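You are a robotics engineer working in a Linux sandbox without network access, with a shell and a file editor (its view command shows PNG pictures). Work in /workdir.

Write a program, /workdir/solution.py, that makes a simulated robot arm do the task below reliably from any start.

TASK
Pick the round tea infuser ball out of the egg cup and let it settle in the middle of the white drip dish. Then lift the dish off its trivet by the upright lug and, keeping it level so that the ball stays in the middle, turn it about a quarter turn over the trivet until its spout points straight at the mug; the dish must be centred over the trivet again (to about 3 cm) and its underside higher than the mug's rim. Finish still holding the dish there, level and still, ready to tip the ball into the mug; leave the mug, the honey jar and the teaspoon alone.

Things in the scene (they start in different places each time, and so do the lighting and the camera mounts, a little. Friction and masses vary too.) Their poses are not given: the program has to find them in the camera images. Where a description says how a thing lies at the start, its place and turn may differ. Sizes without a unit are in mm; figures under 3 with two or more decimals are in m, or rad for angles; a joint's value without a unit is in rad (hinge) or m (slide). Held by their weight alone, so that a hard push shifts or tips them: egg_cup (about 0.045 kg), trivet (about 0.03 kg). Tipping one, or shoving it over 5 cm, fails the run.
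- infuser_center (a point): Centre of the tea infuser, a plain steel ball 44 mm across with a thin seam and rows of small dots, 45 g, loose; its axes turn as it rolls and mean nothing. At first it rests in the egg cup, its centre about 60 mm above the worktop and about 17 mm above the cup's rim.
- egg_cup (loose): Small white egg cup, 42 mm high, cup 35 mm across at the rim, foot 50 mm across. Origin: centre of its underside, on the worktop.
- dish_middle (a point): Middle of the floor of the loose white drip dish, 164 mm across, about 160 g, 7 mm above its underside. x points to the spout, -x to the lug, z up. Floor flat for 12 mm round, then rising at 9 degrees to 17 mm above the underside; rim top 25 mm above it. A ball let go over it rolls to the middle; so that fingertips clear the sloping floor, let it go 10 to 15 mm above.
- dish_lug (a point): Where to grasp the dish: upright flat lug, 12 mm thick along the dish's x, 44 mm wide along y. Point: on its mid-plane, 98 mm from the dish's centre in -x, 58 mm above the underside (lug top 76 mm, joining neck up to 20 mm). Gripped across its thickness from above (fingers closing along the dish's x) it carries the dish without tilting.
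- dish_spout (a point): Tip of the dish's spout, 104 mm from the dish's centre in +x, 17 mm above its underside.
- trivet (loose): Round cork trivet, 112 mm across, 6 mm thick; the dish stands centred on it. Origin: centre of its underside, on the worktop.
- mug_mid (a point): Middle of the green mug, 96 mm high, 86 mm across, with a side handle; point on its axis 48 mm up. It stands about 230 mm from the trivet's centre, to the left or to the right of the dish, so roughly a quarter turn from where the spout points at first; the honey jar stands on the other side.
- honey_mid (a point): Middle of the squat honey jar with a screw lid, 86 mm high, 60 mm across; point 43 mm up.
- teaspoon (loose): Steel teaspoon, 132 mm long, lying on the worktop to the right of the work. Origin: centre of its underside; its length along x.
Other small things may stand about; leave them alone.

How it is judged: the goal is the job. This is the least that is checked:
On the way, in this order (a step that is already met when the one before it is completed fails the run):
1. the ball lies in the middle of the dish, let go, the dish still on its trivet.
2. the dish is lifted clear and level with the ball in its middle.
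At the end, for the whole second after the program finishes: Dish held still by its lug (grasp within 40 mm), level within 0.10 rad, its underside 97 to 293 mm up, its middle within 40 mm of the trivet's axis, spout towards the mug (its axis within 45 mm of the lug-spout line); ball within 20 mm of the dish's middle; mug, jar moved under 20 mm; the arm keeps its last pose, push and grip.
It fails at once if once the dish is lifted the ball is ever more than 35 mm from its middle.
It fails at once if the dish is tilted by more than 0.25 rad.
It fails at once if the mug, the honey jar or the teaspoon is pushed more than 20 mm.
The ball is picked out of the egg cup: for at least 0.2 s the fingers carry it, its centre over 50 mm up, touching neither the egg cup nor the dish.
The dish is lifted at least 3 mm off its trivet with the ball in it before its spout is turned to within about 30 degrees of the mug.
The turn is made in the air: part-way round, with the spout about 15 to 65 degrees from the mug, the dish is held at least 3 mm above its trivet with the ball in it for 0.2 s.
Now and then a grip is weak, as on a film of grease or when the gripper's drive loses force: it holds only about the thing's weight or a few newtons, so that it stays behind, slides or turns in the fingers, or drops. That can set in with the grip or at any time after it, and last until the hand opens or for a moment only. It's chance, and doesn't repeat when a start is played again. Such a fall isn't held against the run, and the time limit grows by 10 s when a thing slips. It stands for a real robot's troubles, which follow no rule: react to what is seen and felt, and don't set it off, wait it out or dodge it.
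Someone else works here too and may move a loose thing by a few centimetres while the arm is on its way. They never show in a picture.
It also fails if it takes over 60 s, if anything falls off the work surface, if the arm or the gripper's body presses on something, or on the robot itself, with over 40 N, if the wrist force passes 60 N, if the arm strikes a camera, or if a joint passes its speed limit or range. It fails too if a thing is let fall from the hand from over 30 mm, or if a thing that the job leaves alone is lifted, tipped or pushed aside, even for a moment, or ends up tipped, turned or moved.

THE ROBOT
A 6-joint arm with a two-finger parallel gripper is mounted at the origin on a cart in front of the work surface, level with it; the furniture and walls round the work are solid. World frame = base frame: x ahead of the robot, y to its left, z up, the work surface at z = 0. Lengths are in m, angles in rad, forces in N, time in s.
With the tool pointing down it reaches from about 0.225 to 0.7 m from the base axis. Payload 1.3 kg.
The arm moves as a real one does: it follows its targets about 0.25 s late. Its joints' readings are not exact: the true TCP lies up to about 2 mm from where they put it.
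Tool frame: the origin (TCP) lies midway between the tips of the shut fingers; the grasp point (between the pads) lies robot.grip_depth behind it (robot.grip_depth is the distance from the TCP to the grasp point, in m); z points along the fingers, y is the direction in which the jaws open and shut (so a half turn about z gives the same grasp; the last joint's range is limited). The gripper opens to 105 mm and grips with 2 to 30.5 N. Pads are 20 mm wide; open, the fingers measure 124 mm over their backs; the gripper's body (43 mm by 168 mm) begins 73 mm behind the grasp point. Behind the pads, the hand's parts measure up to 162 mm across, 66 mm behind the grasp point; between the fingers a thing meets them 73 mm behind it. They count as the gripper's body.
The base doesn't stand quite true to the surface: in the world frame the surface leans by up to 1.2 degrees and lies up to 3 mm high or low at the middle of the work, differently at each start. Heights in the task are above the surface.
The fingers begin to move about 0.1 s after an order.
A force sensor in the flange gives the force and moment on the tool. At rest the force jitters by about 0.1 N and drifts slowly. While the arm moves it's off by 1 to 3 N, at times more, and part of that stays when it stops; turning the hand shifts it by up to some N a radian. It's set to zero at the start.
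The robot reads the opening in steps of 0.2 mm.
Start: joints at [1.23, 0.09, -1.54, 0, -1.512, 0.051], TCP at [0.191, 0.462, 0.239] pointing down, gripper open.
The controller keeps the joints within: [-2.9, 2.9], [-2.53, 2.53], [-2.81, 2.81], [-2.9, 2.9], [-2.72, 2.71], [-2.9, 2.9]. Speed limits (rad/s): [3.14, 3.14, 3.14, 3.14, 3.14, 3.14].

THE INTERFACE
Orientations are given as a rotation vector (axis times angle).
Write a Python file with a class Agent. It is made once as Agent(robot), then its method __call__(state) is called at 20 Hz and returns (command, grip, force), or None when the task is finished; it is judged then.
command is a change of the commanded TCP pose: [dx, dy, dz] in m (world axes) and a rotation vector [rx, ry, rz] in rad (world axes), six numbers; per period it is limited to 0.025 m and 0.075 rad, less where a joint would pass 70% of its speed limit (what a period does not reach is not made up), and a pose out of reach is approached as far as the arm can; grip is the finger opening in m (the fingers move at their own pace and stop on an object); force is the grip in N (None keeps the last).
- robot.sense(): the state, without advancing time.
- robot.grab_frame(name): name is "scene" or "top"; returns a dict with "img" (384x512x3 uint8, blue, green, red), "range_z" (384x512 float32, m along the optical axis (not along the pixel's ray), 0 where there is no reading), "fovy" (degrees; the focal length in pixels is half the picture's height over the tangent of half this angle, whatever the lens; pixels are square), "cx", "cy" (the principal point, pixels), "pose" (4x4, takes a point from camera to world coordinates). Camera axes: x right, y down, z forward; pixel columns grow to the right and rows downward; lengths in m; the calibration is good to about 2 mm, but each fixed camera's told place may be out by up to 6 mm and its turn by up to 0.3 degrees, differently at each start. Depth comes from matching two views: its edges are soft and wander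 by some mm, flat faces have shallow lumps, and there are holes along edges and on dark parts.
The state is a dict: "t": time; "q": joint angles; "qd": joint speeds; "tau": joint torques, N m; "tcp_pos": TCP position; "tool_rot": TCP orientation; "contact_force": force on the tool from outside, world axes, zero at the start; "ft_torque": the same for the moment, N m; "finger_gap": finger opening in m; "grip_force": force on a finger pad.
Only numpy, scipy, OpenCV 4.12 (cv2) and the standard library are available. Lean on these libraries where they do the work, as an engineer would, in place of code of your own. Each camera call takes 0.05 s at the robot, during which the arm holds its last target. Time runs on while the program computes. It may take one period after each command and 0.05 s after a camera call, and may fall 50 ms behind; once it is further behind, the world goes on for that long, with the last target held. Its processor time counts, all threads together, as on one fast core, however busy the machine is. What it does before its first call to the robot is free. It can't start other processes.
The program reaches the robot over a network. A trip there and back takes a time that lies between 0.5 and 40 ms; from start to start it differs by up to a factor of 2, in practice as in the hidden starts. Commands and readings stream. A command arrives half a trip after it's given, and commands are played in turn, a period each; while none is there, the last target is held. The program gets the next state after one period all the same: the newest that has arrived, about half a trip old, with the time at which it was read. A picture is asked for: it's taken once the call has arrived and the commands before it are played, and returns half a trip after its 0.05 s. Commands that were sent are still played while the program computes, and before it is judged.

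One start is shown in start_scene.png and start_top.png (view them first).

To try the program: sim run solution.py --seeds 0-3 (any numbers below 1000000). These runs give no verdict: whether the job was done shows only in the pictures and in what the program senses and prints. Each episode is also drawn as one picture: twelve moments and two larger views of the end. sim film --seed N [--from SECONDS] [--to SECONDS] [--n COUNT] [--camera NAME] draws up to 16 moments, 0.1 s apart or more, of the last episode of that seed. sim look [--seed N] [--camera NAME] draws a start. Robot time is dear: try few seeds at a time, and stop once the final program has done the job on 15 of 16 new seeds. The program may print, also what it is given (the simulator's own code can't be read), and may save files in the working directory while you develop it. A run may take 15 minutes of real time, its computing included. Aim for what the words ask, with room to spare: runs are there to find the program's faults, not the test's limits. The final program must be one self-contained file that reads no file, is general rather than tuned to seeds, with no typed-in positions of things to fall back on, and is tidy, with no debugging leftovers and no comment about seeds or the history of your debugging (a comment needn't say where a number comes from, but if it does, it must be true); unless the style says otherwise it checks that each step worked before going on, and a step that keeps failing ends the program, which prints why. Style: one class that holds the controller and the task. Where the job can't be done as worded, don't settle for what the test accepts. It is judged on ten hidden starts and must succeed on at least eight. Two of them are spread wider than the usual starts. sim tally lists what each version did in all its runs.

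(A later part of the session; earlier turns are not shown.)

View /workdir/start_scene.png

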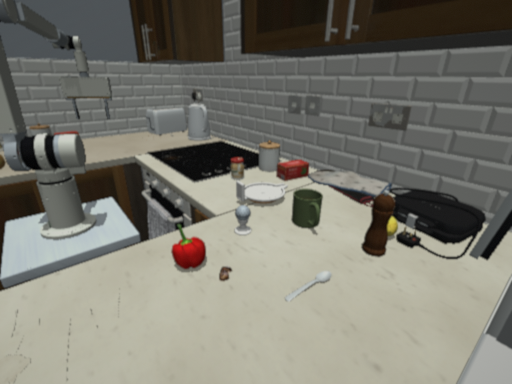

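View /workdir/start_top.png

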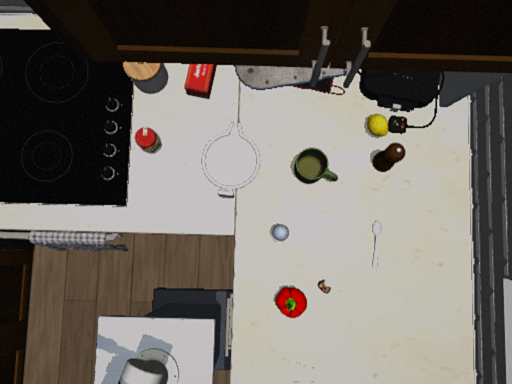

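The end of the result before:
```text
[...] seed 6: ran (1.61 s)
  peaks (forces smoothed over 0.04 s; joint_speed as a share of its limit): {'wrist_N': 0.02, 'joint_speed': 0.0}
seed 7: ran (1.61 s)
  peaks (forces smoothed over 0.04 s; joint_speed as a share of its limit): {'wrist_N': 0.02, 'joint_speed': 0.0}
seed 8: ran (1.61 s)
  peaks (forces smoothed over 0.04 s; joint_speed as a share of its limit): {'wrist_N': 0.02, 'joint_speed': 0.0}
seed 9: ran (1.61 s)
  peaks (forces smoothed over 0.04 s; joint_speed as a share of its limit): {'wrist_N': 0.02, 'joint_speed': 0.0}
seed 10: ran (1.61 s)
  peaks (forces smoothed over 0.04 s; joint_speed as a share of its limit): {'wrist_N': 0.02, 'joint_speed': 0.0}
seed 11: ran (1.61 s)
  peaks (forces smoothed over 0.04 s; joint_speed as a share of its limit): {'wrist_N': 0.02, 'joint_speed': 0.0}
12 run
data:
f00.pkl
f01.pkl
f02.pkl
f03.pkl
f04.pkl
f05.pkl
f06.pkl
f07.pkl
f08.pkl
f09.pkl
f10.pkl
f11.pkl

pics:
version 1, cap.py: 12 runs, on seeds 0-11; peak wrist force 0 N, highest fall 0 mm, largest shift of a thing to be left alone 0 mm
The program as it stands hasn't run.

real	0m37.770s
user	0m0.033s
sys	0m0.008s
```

```bash
cd /workdir; cat > v.py <<'E'
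import pickle,numpy as np,cv2
D=[pickle.load(open(f'data/f{k:02d}.pkl','rb')) for k in range(12)]
for n in('top','scene'):
    im=[d[n][0]['img'] for d in D]
    cv2.imwrite(f'pics/all_{n}.png',np.vstack([np.hstack(im[i*3:i*3+3]) for i in range(4)]))
for d in D:
    print([ (np.round(d[n][0]['pose'][:3,3],2),np.round(d[n][0]['pose'][:3,2],2),round(d[n][0]['fovy'],1)) for n in('top','scene')])
E
python3 v.py
```

View /workdir/pics/all_top.png

View /workdir/pics/all_scene.png

```text
[(array([ 0.31, -0.28,  1.39]), array([ 0.13,  0.01, -0.99]), 42.3), (array([-0.01, -0.88,  0.38]), array([ 0.59,  0.72, -0.36]), 71.8)]
[(array([ 0.34, -0.27,  1.37]), array([ 0.13,  0.01, -0.99]), 42.3), (array([-0.01, -0.89,  0.38]), array([ 0.59,  0.72, -0.37]), 71.8)]
[(array([ 0.36, -0.27,  1.37]), array([ 0.09, -0.01, -1.  ]), 42.3), (array([ 0.01, -0.87,  0.39]), array([ 0.59,  0.7 , -0.39]), 71.8)]
[(array([ 0.32, -0.29,  1.39]), array([ 0.13,  0.02, -0.99]), 42.3), (array([-0.02, -0.89,  0.38]), array([ 0.6 ,  0.71, -0.38]), 71.8)]
[(array([ 0.36, -0.26,  1.37]), array([ 0.12, -0.01, -0.99]), 42.3), (array([ 0.01, -0.86,  0.42]), array([ 0.59,  0.69, -0.42]), 71.8)]
[(array([ 0.31, -0.29,  1.39]), array([ 0.14,  0.01, -0.99]), 42.3), (array([-0.  , -0.86,  0.37]), array([ 0.62,  0.71, -0.34]), 71.8)]
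[(array([ 0.34, -0.29,  1.4 ]), array([ 0.11,  0.01, -0.99]), 42.3), (array([ 0.01, -0.86,  0.42]), array([ 0.59,  0.7 , -0.39]), 71.8)]
[(array([ 0.33, -0.28,  1.36]), array([ 0.12, -0.01, -0.99]), 42.3), (array([-0.03, -0.88,  0.37]), array([ 0.63,  0.7 , -0.33]), 71.8)]
[(array([ 0.35, -0.28,  1.4 ]), array([ 0.11, -0.01, -0.99]), 42.3), (array([-0.02, -0.87,  0.39]), array([ 0.62,  0.69, -0.37]), 71.8)]
[(array([ 0.33, -0.26,  1.39]), array([ 0.13,  0.01, -0.99]), 42.3), (array([-0.01, -0.85,  0.39]), array([ 0.61,  0.7 , -0.38]), 71.8)]
[(array([ 0.3 , -0.26,  1.36]), array([ 0.16, -0.01, -0.99]), 42.3), (array([-0.03, -0.86,  0.4 ]), array([ 0.6 ,  0.7 , -0.39]), 71.8)]
[(array([ 0.32, -0.26,  1.39]), array([ 0.14, -0.02, -0.99]), 42.3), (array([-0.02, -0.87,  0.41]), array([ 0.63,  0.68, -0.38]), 71.8)]
```

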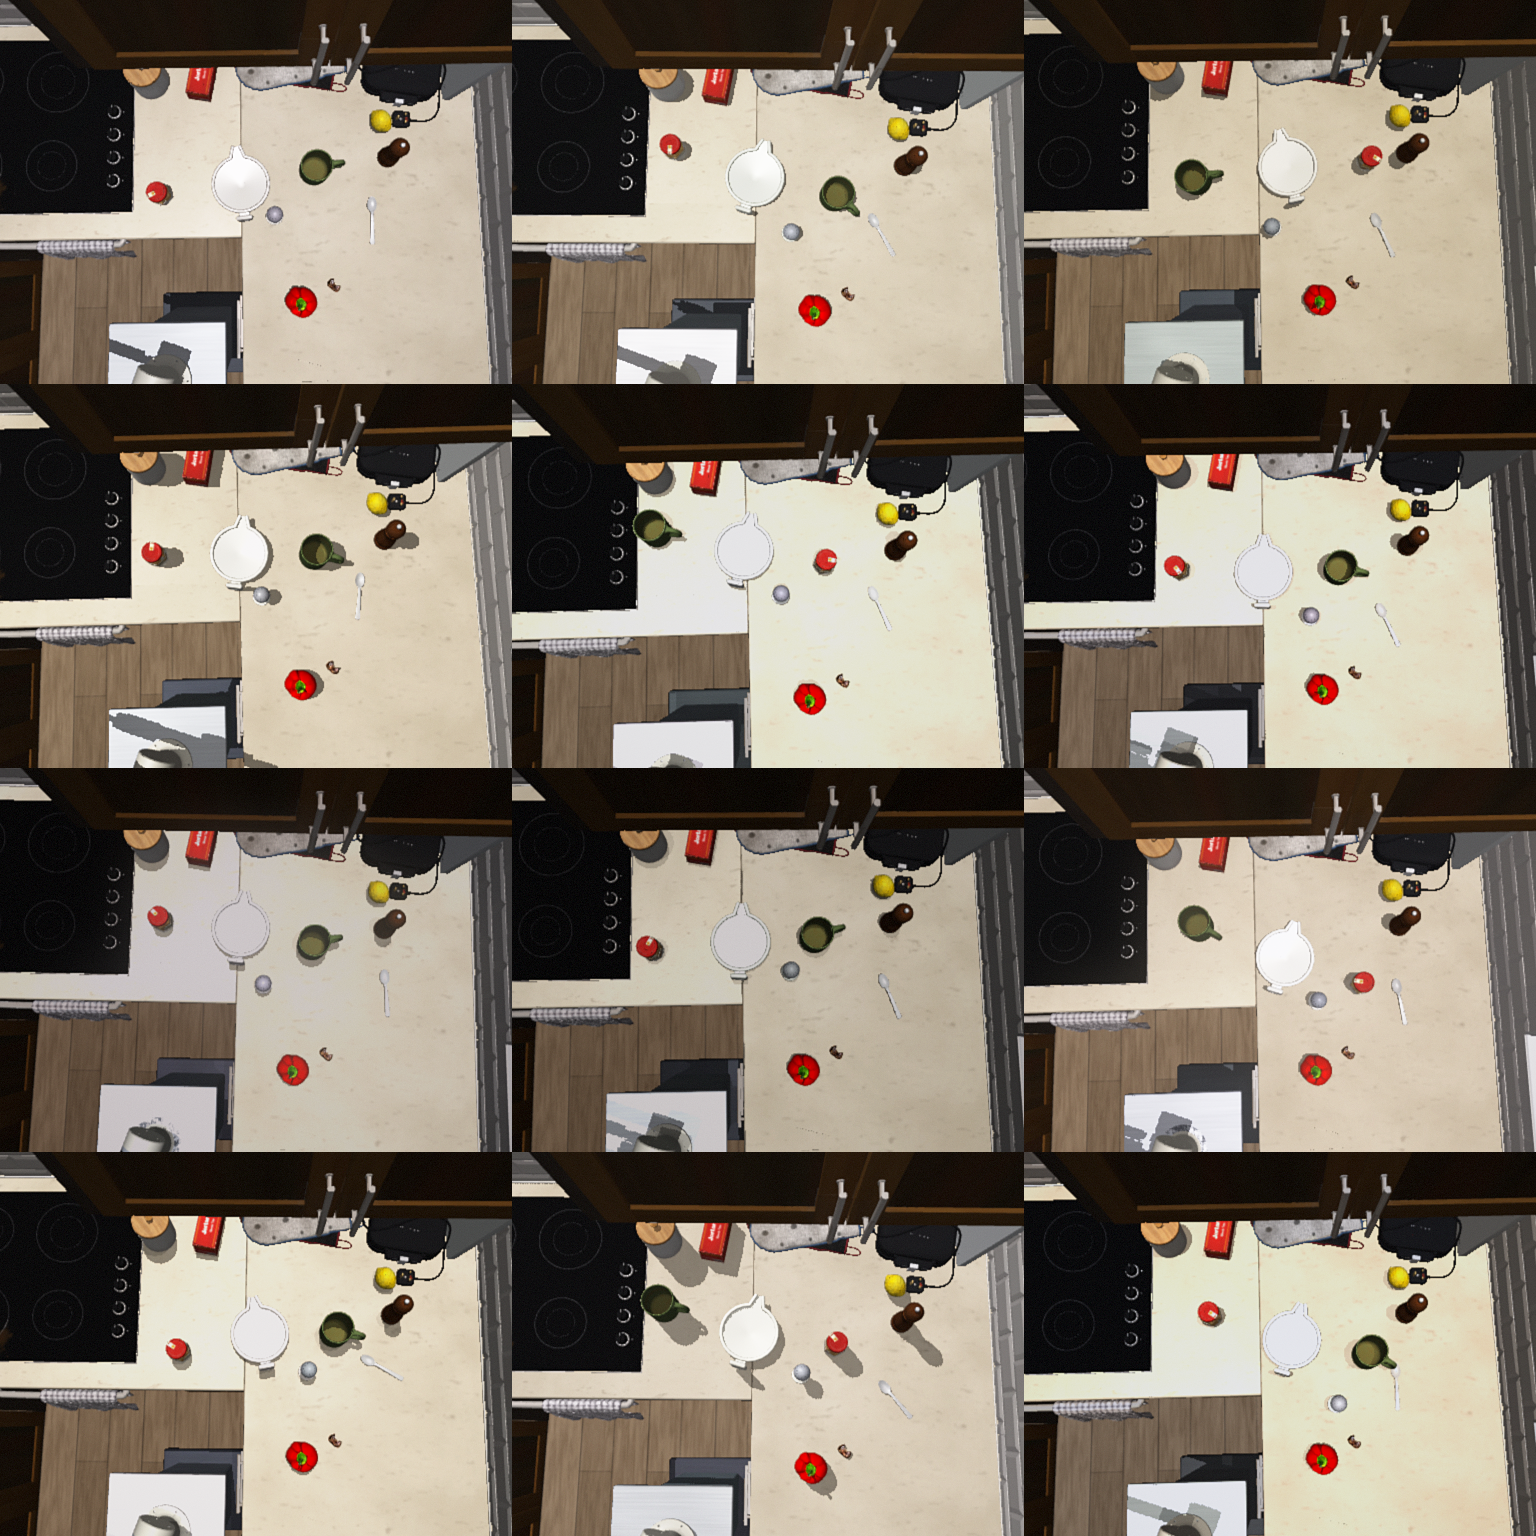

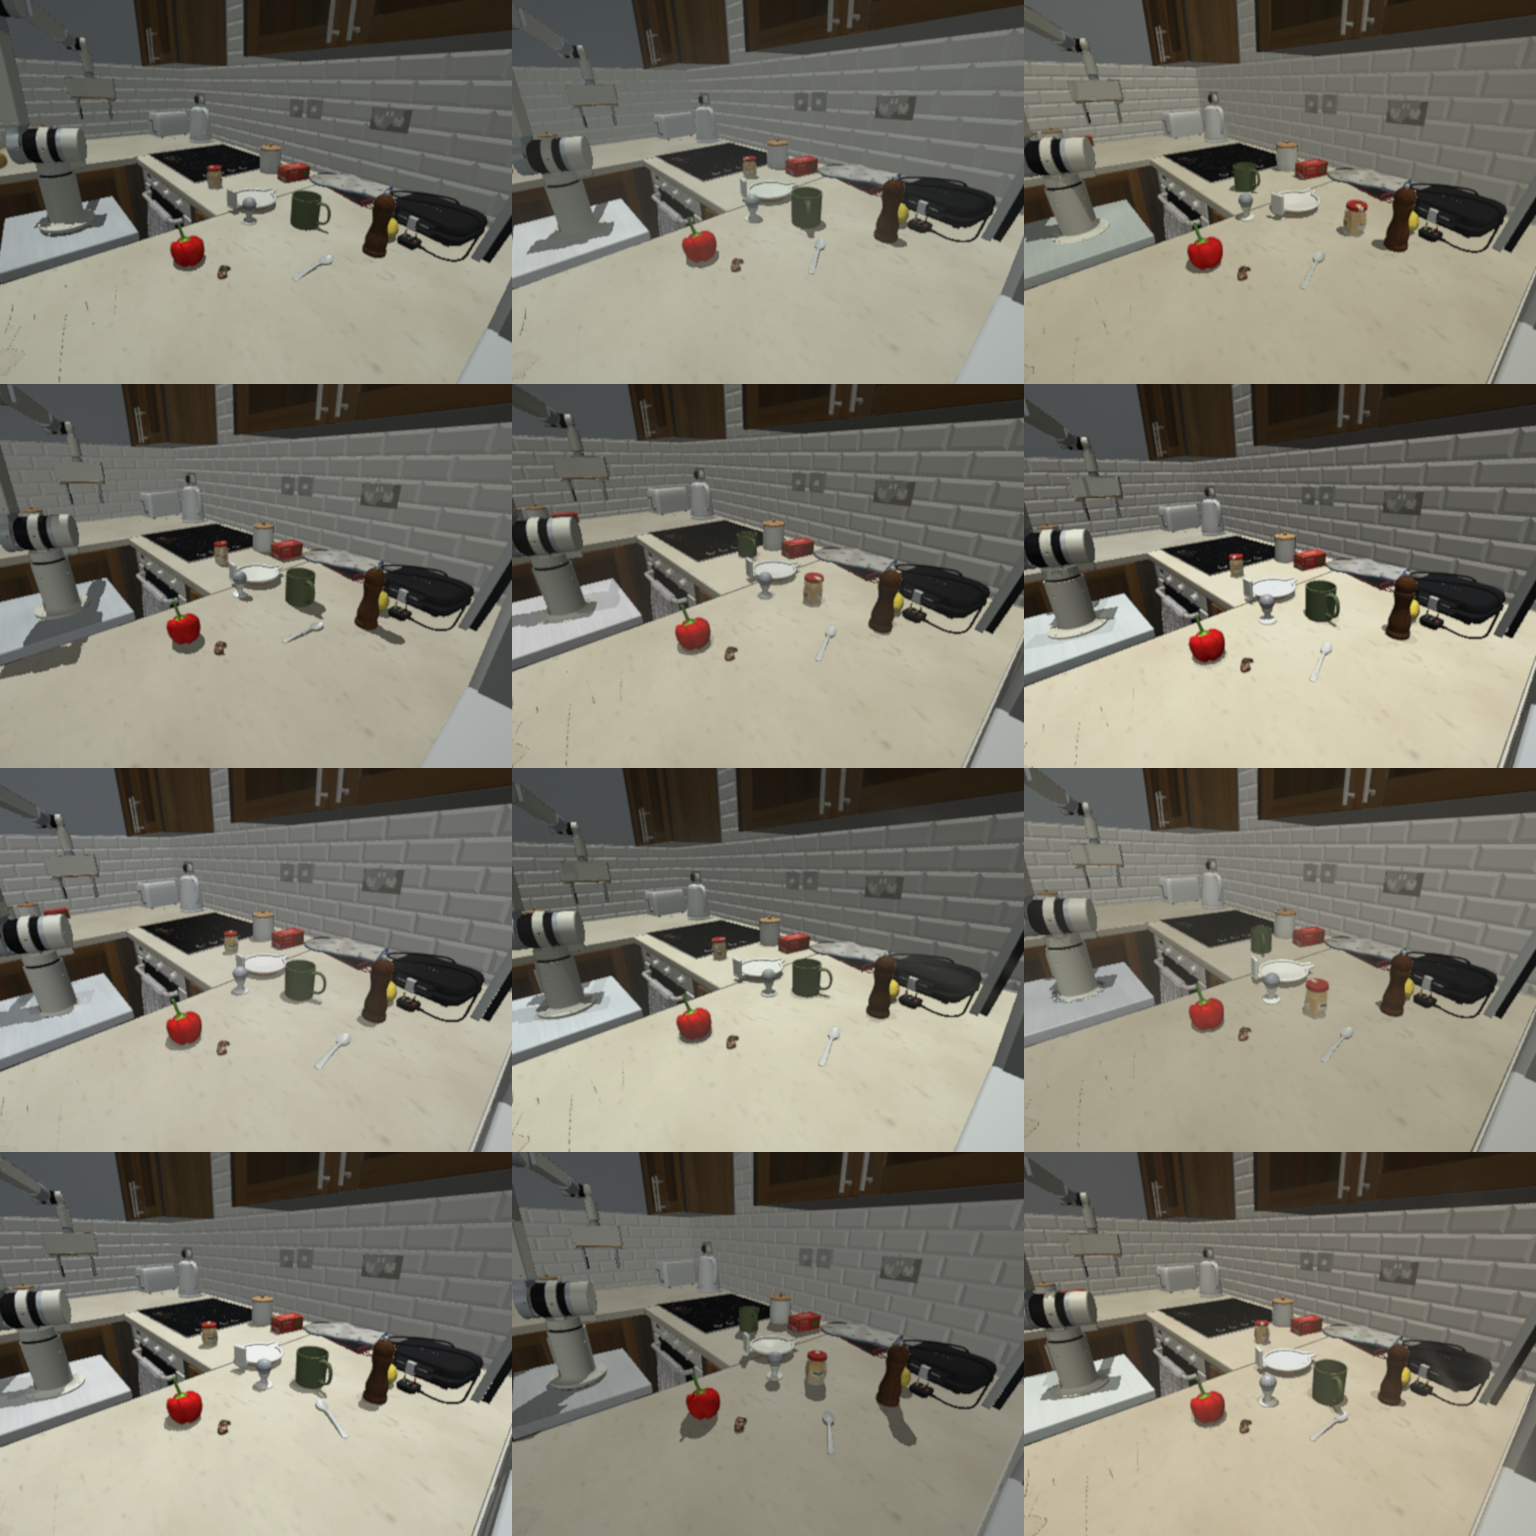

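```bash
cd /workdir; cat > u.py <<'E'
import pickle,numpy as np,cv2
def load(k): return pickle.load(open(f'data/f{k:02d}.pkl','rb'))
def cloud(f):
    z=f['range_z'];h,w=z.shape;F=h/2/np.tan(np.radians(f['fovy'])/2)
    u,v=np.meshgrid(np.arange(w),np.arange(h))
    P=np.stack([(u-f['cx'])/F*z,(v-f['cy'])/F*z,z],-1)@f['pose'][:3,:3].T+f['pose'][:3,3]
    P[z==0]=np.nan
    return P
def col(H,lo=-.01,hi=.11):
    c=cv2.applyColorMap(np.clip(np.nan_to_num((H-lo)/(hi-lo))*255,0,255).astype('u1'),cv2.COLORMAP_TURBO);c[np.isnan(H)]=0;return c
E
cat > v.py <<'E'
from u import *
rows=[]
for k in (0,3,6):
    d=load(k)
    f=d['top'][0];s=np.s_[120:250,130:370]
    a=[f['img'][s],col(cloud(f)[...,2])[s]]
    rows.append(cv2.resize(np.hstack(a),None,fx=4,fy=4,interpolation=cv2.INTER_NEAREST))
    print(np.nanstd(d['top'][0]['range_z'][280:340,350:450]-d['top'][1]['range_z'][280:340,350:450]), np.nanstd(cloud(f)[280:340,350:450,2]))
cv2.imwrite('pics/a.png',np.vstack(rows))
rows=[]
for k in (0,3,6):
    d=load(k)
    f=d['scene'][0];s=np.s_[140:250,180:350]
    a=[f['img'][s],col(cloud(f)[...,2])[s]]
    rows.append(cv2.resize(np.hstack(a),None,fx=4,fy=4,interpolation=cv2.INTER_NEAREST))
cv2.imwrite('pics/b.png',np.vstack(rows))
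E
python3 v.py
```

View /workdir/pics/a.png

View /workdir/pics/b.png

```text
0.13042466 0.003903709132898753
0.12581901 0.003854493732293441
0.13201101 0.00403340899397447
```

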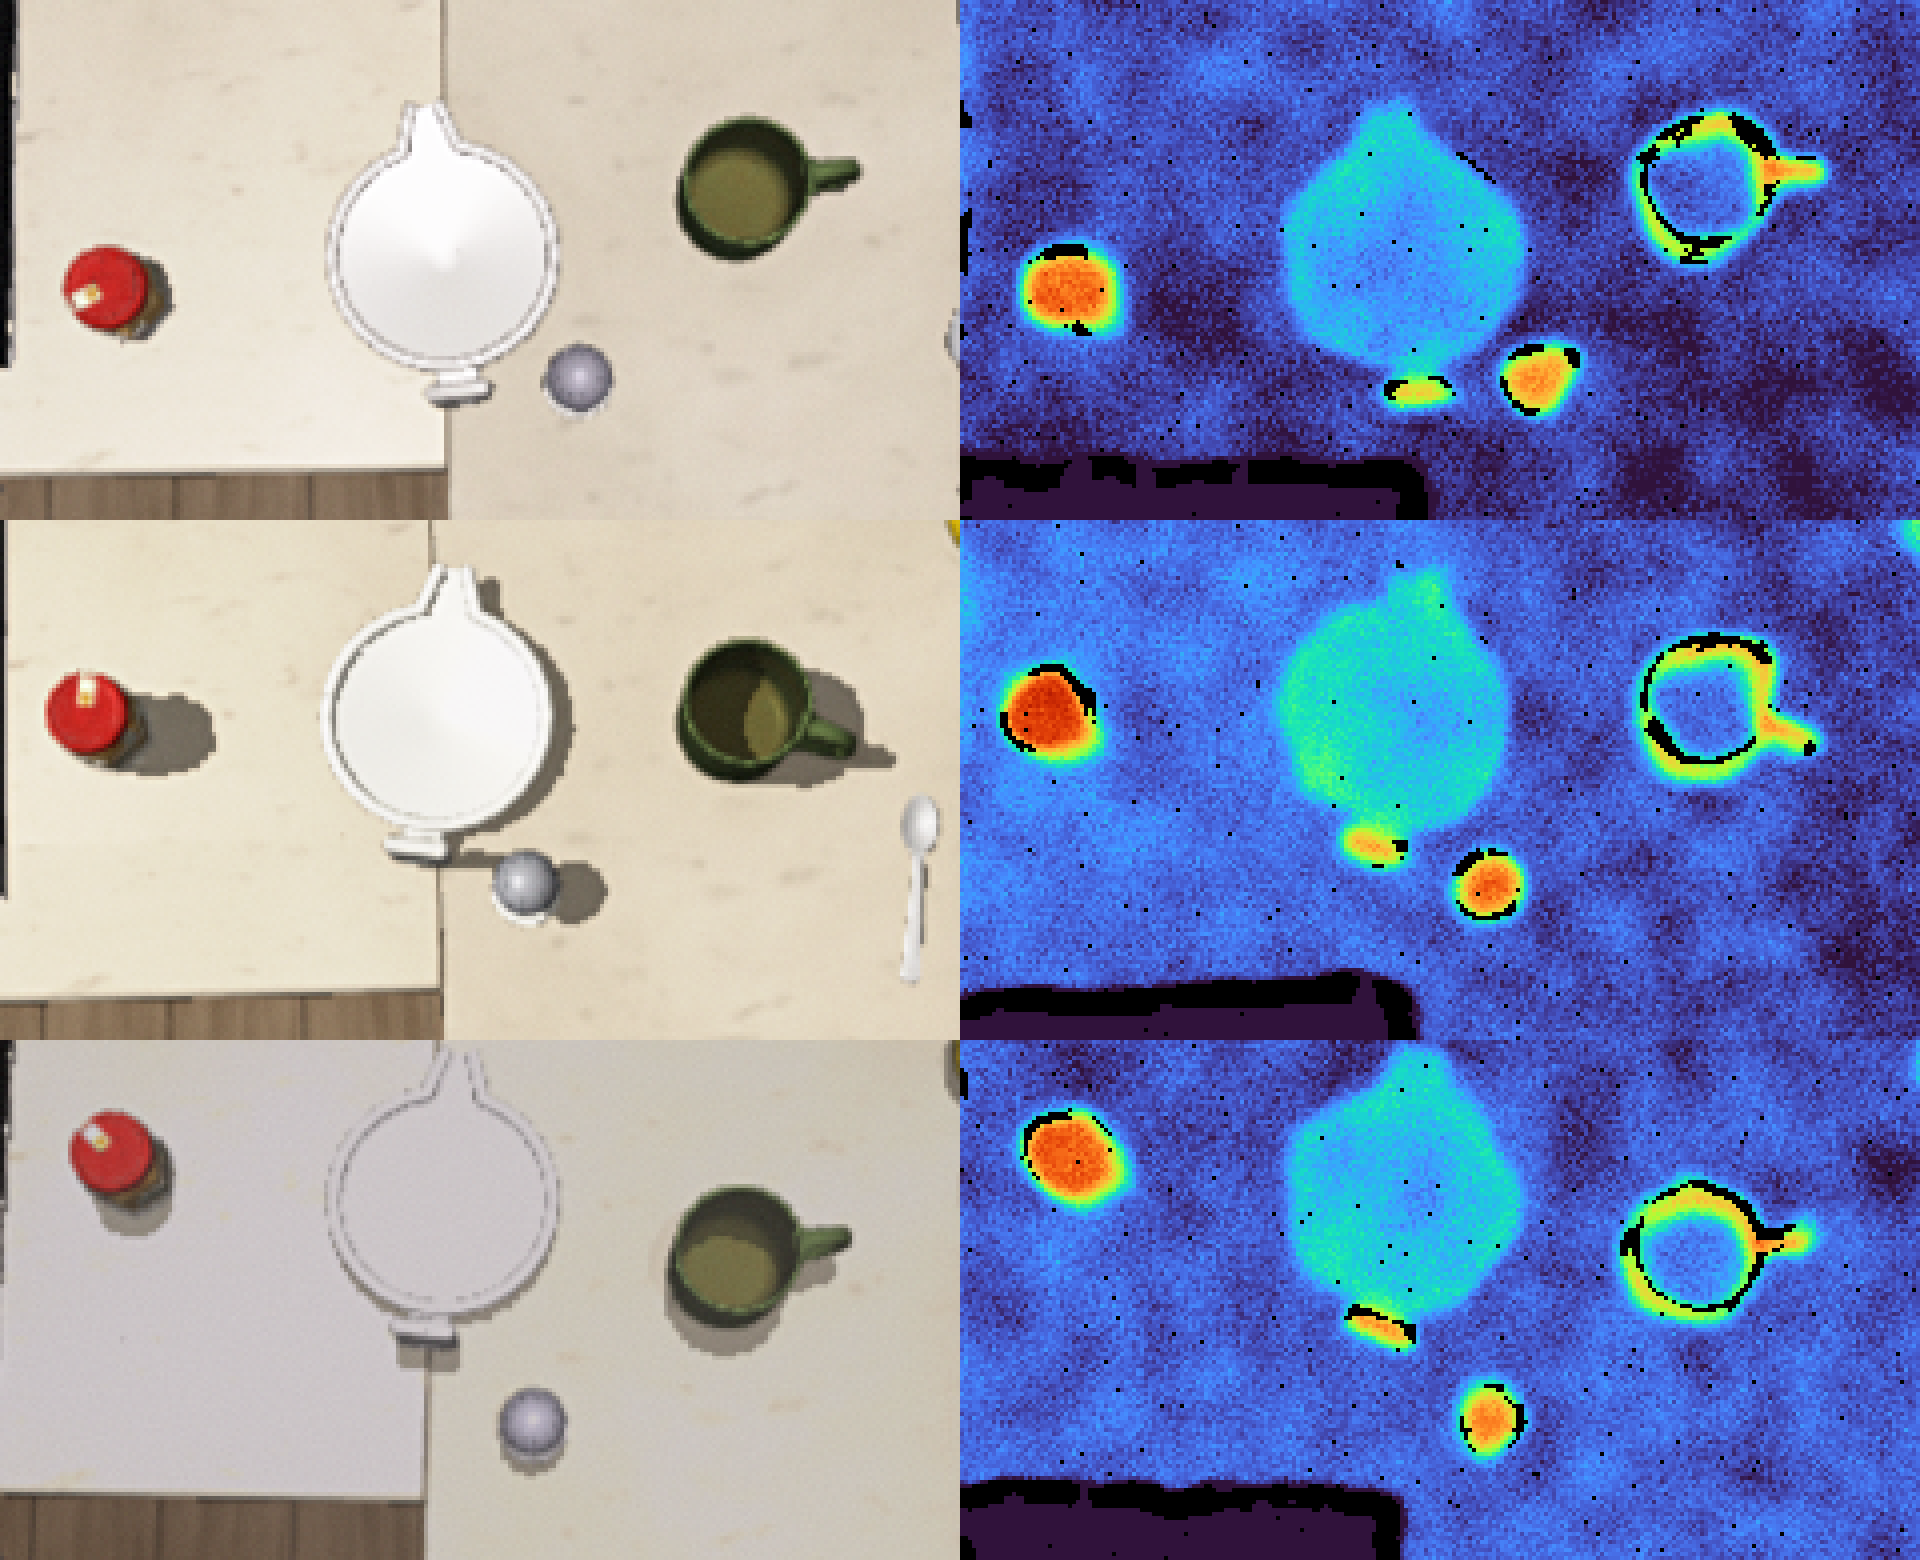

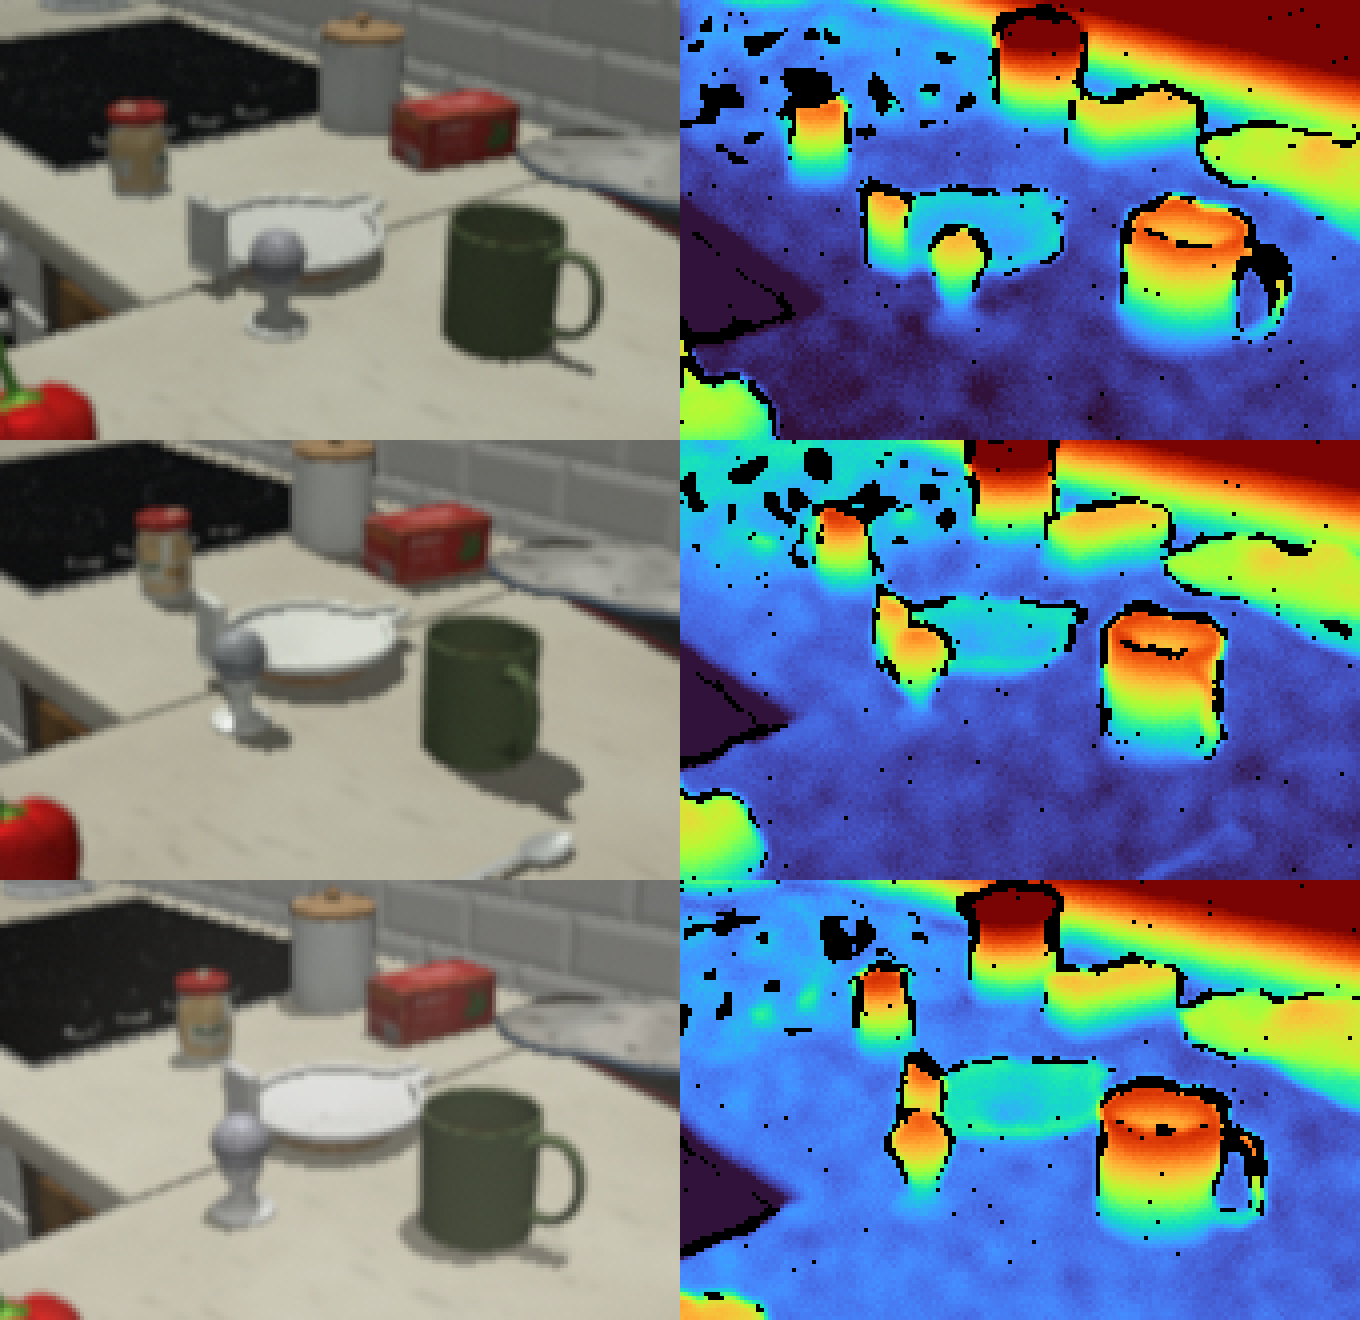

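```bash
cd /workdir; cat > cap2.py <<'E'
import numpy as np, pickle, os, time
from scipy.spatial.transform import Rotation as R
def down(yaw,tilt=0): return R.from_euler('z',yaw)*R.from_euler('x',np.pi)*R.from_euler('y',tilt)
class Agent:
    def __init__(s, robot):
        s.r=robot; s.g=s.run(); s.log=[]; s.shots=[]; s.grip=.105
    def __call__(s, st):
        s.st=st; s.log.append(st)
        return next(s.g,None)
    def move(s,p,r,T):
        p0,r0=s.p,s.R; dv=(r*r0.inv()).as_rotvec(); n=int(T*20); last=0
        for i in range(1,n+1):
            a=i/n; a=a**3*(10-15*a+6*a*a)
            yield np.r_[(p-p0)*(a-last),dv*(a-last)],s.grip,20
            last=a
        s.p,s.R=p,r
        for i in range(14): yield np.zeros(6),s.grip,20
    def run(s):
        s.p=s.st['tcp_pos'].copy(); s.R=R.from_rotvec(s.st['tool_rot'])
        for p,y,t,T,g in [((.40,0.1,.24),.5,0,2,.105),((.40,-.2,.17),0,0,2,.105),((.40,-.2,.17),np.pi/2,0,2.2,.105),((.42,-.36,.14),0,0,2.2,.07),((.42,-.36,.14),-.8,0,1.5,.07),((.33,-.28,.14),-.7,0,1.5,0),((.45,-.28,.16),-.55,-.7,1.8,.105),((.55,-.25,.15),0,0,2,.05),((.55,-.35,.19),0,0,1.5,.03)]:
            s.grip=g
            yield from s.move(np.array(p),down(y,t),T)
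            print(p,np.round(s.st['tcp_pos']-p,4),np.round(s.st['q'],2),np.round((R.from_rotvec(s.st['tool_rot'])*s.R.inv()).as_rotvec(),3),np.round(s.st['contact_force'],2),np.round(s.st['ft_torque'],3))
            s.shots.append(dict(st=s.st,top=s.r.grab_frame('top'),scene=s.r.grab_frame('scene')))
        pickle.dump((s.log,s.shots),open('data/hand.pkl','wb'))
E
sim run cap2.py --seeds 0; cat > v.py <<'E'
from u import *
log,sh=pickle.load(open('data/hand.pkl','rb'))
cv2.imwrite('pics/a.png',np.vstack([np.hstack([cv2.resize(s['top']['img'][100:350,110:380],None,fx=2.3,fy=2.3,interpolation=cv2.INTER_CUBIC) for s in sh[i*3:i*3+3]]) for i in range(3)]))
cv2.imwrite('pics/b.png',np.vstack([np.hstack([cv2.resize(s['scene']['img'][0:250,110:380],None,fx=2.3,fy=2.3,interpolation=cv2.INTER_CUBIC) for s in sh[i*3:i*3+3]]) for i in range(3)]))
E
python3 v.py
```

View /workdir/pics/a.png

View /workdir/pics/b.png

```text
seed 0: ran (25.22 s)
  peaks (forces smoothed over 0.04 s; joint_speed as a share of its limit): {'wrist_N': 0.41, 'joint_speed': 0.41}
  printed:
    (0.4, 0.1, 0.24) [0.0002 0.0007 0.0013] [ 0.31 -0.18 -1.8   0.   -1.52 -0.19] [ 0.001 -0.002  0.   ] [ 3.56 -1.66 -0.66] [-0.065 -0.112 -0.025]
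    (0.4, -0.2, 0.17) [0.0003 0.0007 0.0013] [-0.41 -0.05 -1.82  0.   -1.36 -0.41] [ 0.    -0.003  0.   ] [ 4.8  -5.01 -0.22] [-0.177 -0.161 -0.066]
    (0.4, -0.2, 0.17) [0.0003 0.0006 0.0013] [-0.41 -0.04 -1.82  0.   -1.37 -1.98] [ 0.003 -0.    -0.   ] [-2.64  0.51  0.22] [0.009 0.099 0.011]
    (0.42, -0.36, 0.14) [0.0003 0.0007 0.0013] [-0.66  0.29 -1.52  0.   -1.33 -0.66] [ 0.    -0.003  0.   ] [ 4.66 -4.82 -0.85] [-0.173 -0.139 -0.066]
    (0.42, -0.36, 0.14) [0.0001 0.     0.0014] [-0.66  0.29 -1.52 -0.   -1.33  0.14] [-0.002 -0.002 -0.001] [ 3.36 -9.91 -0.1 ] [-0.337 -0.136 -0.108]
    (0.33, -0.28, 0.14) [0.0004 0.0004 0.0013] [-0.64 -0.07 -1.91 -0.   -1.3   0.06] [-0.002 -0.002  0.   ] [ 4.9  -9.54 -0.43] [-0.329 -0.164 -0.098]
    (0.45, -0.28, 0.16) [0.0002 0.0006 0.0014] [-0.52  0.84 -0.86  0.02 -2.14  0.04] [-0.002 -0.002 -0.   ] [ 2.89 -8.   -4.11] [-0.479 -0.408  0.048]
    (0.55, -0.25, 0.15) [0.0003 0.0006 0.0013] [-0.38  0.44 -1.31  0.   -1.39 -0.38] [-0.    -0.003 -0.   ] [ 4.66 -4.96  0.42] [-0.161 -0.157 -0.05 ]
    (0.55, -0.35, 0.19) [0.0003 0.0007 0.0013] [-0.53  0.58 -1.04  0.   -1.52 -0.53] [ 0.    -0.003  0.   ] [ 5.08 -4.96 -0.42] [-0.185 -0.165 -0.056]
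seed 0 drawn, picture: /workdir/pics/film_13_0.png
1 run
```

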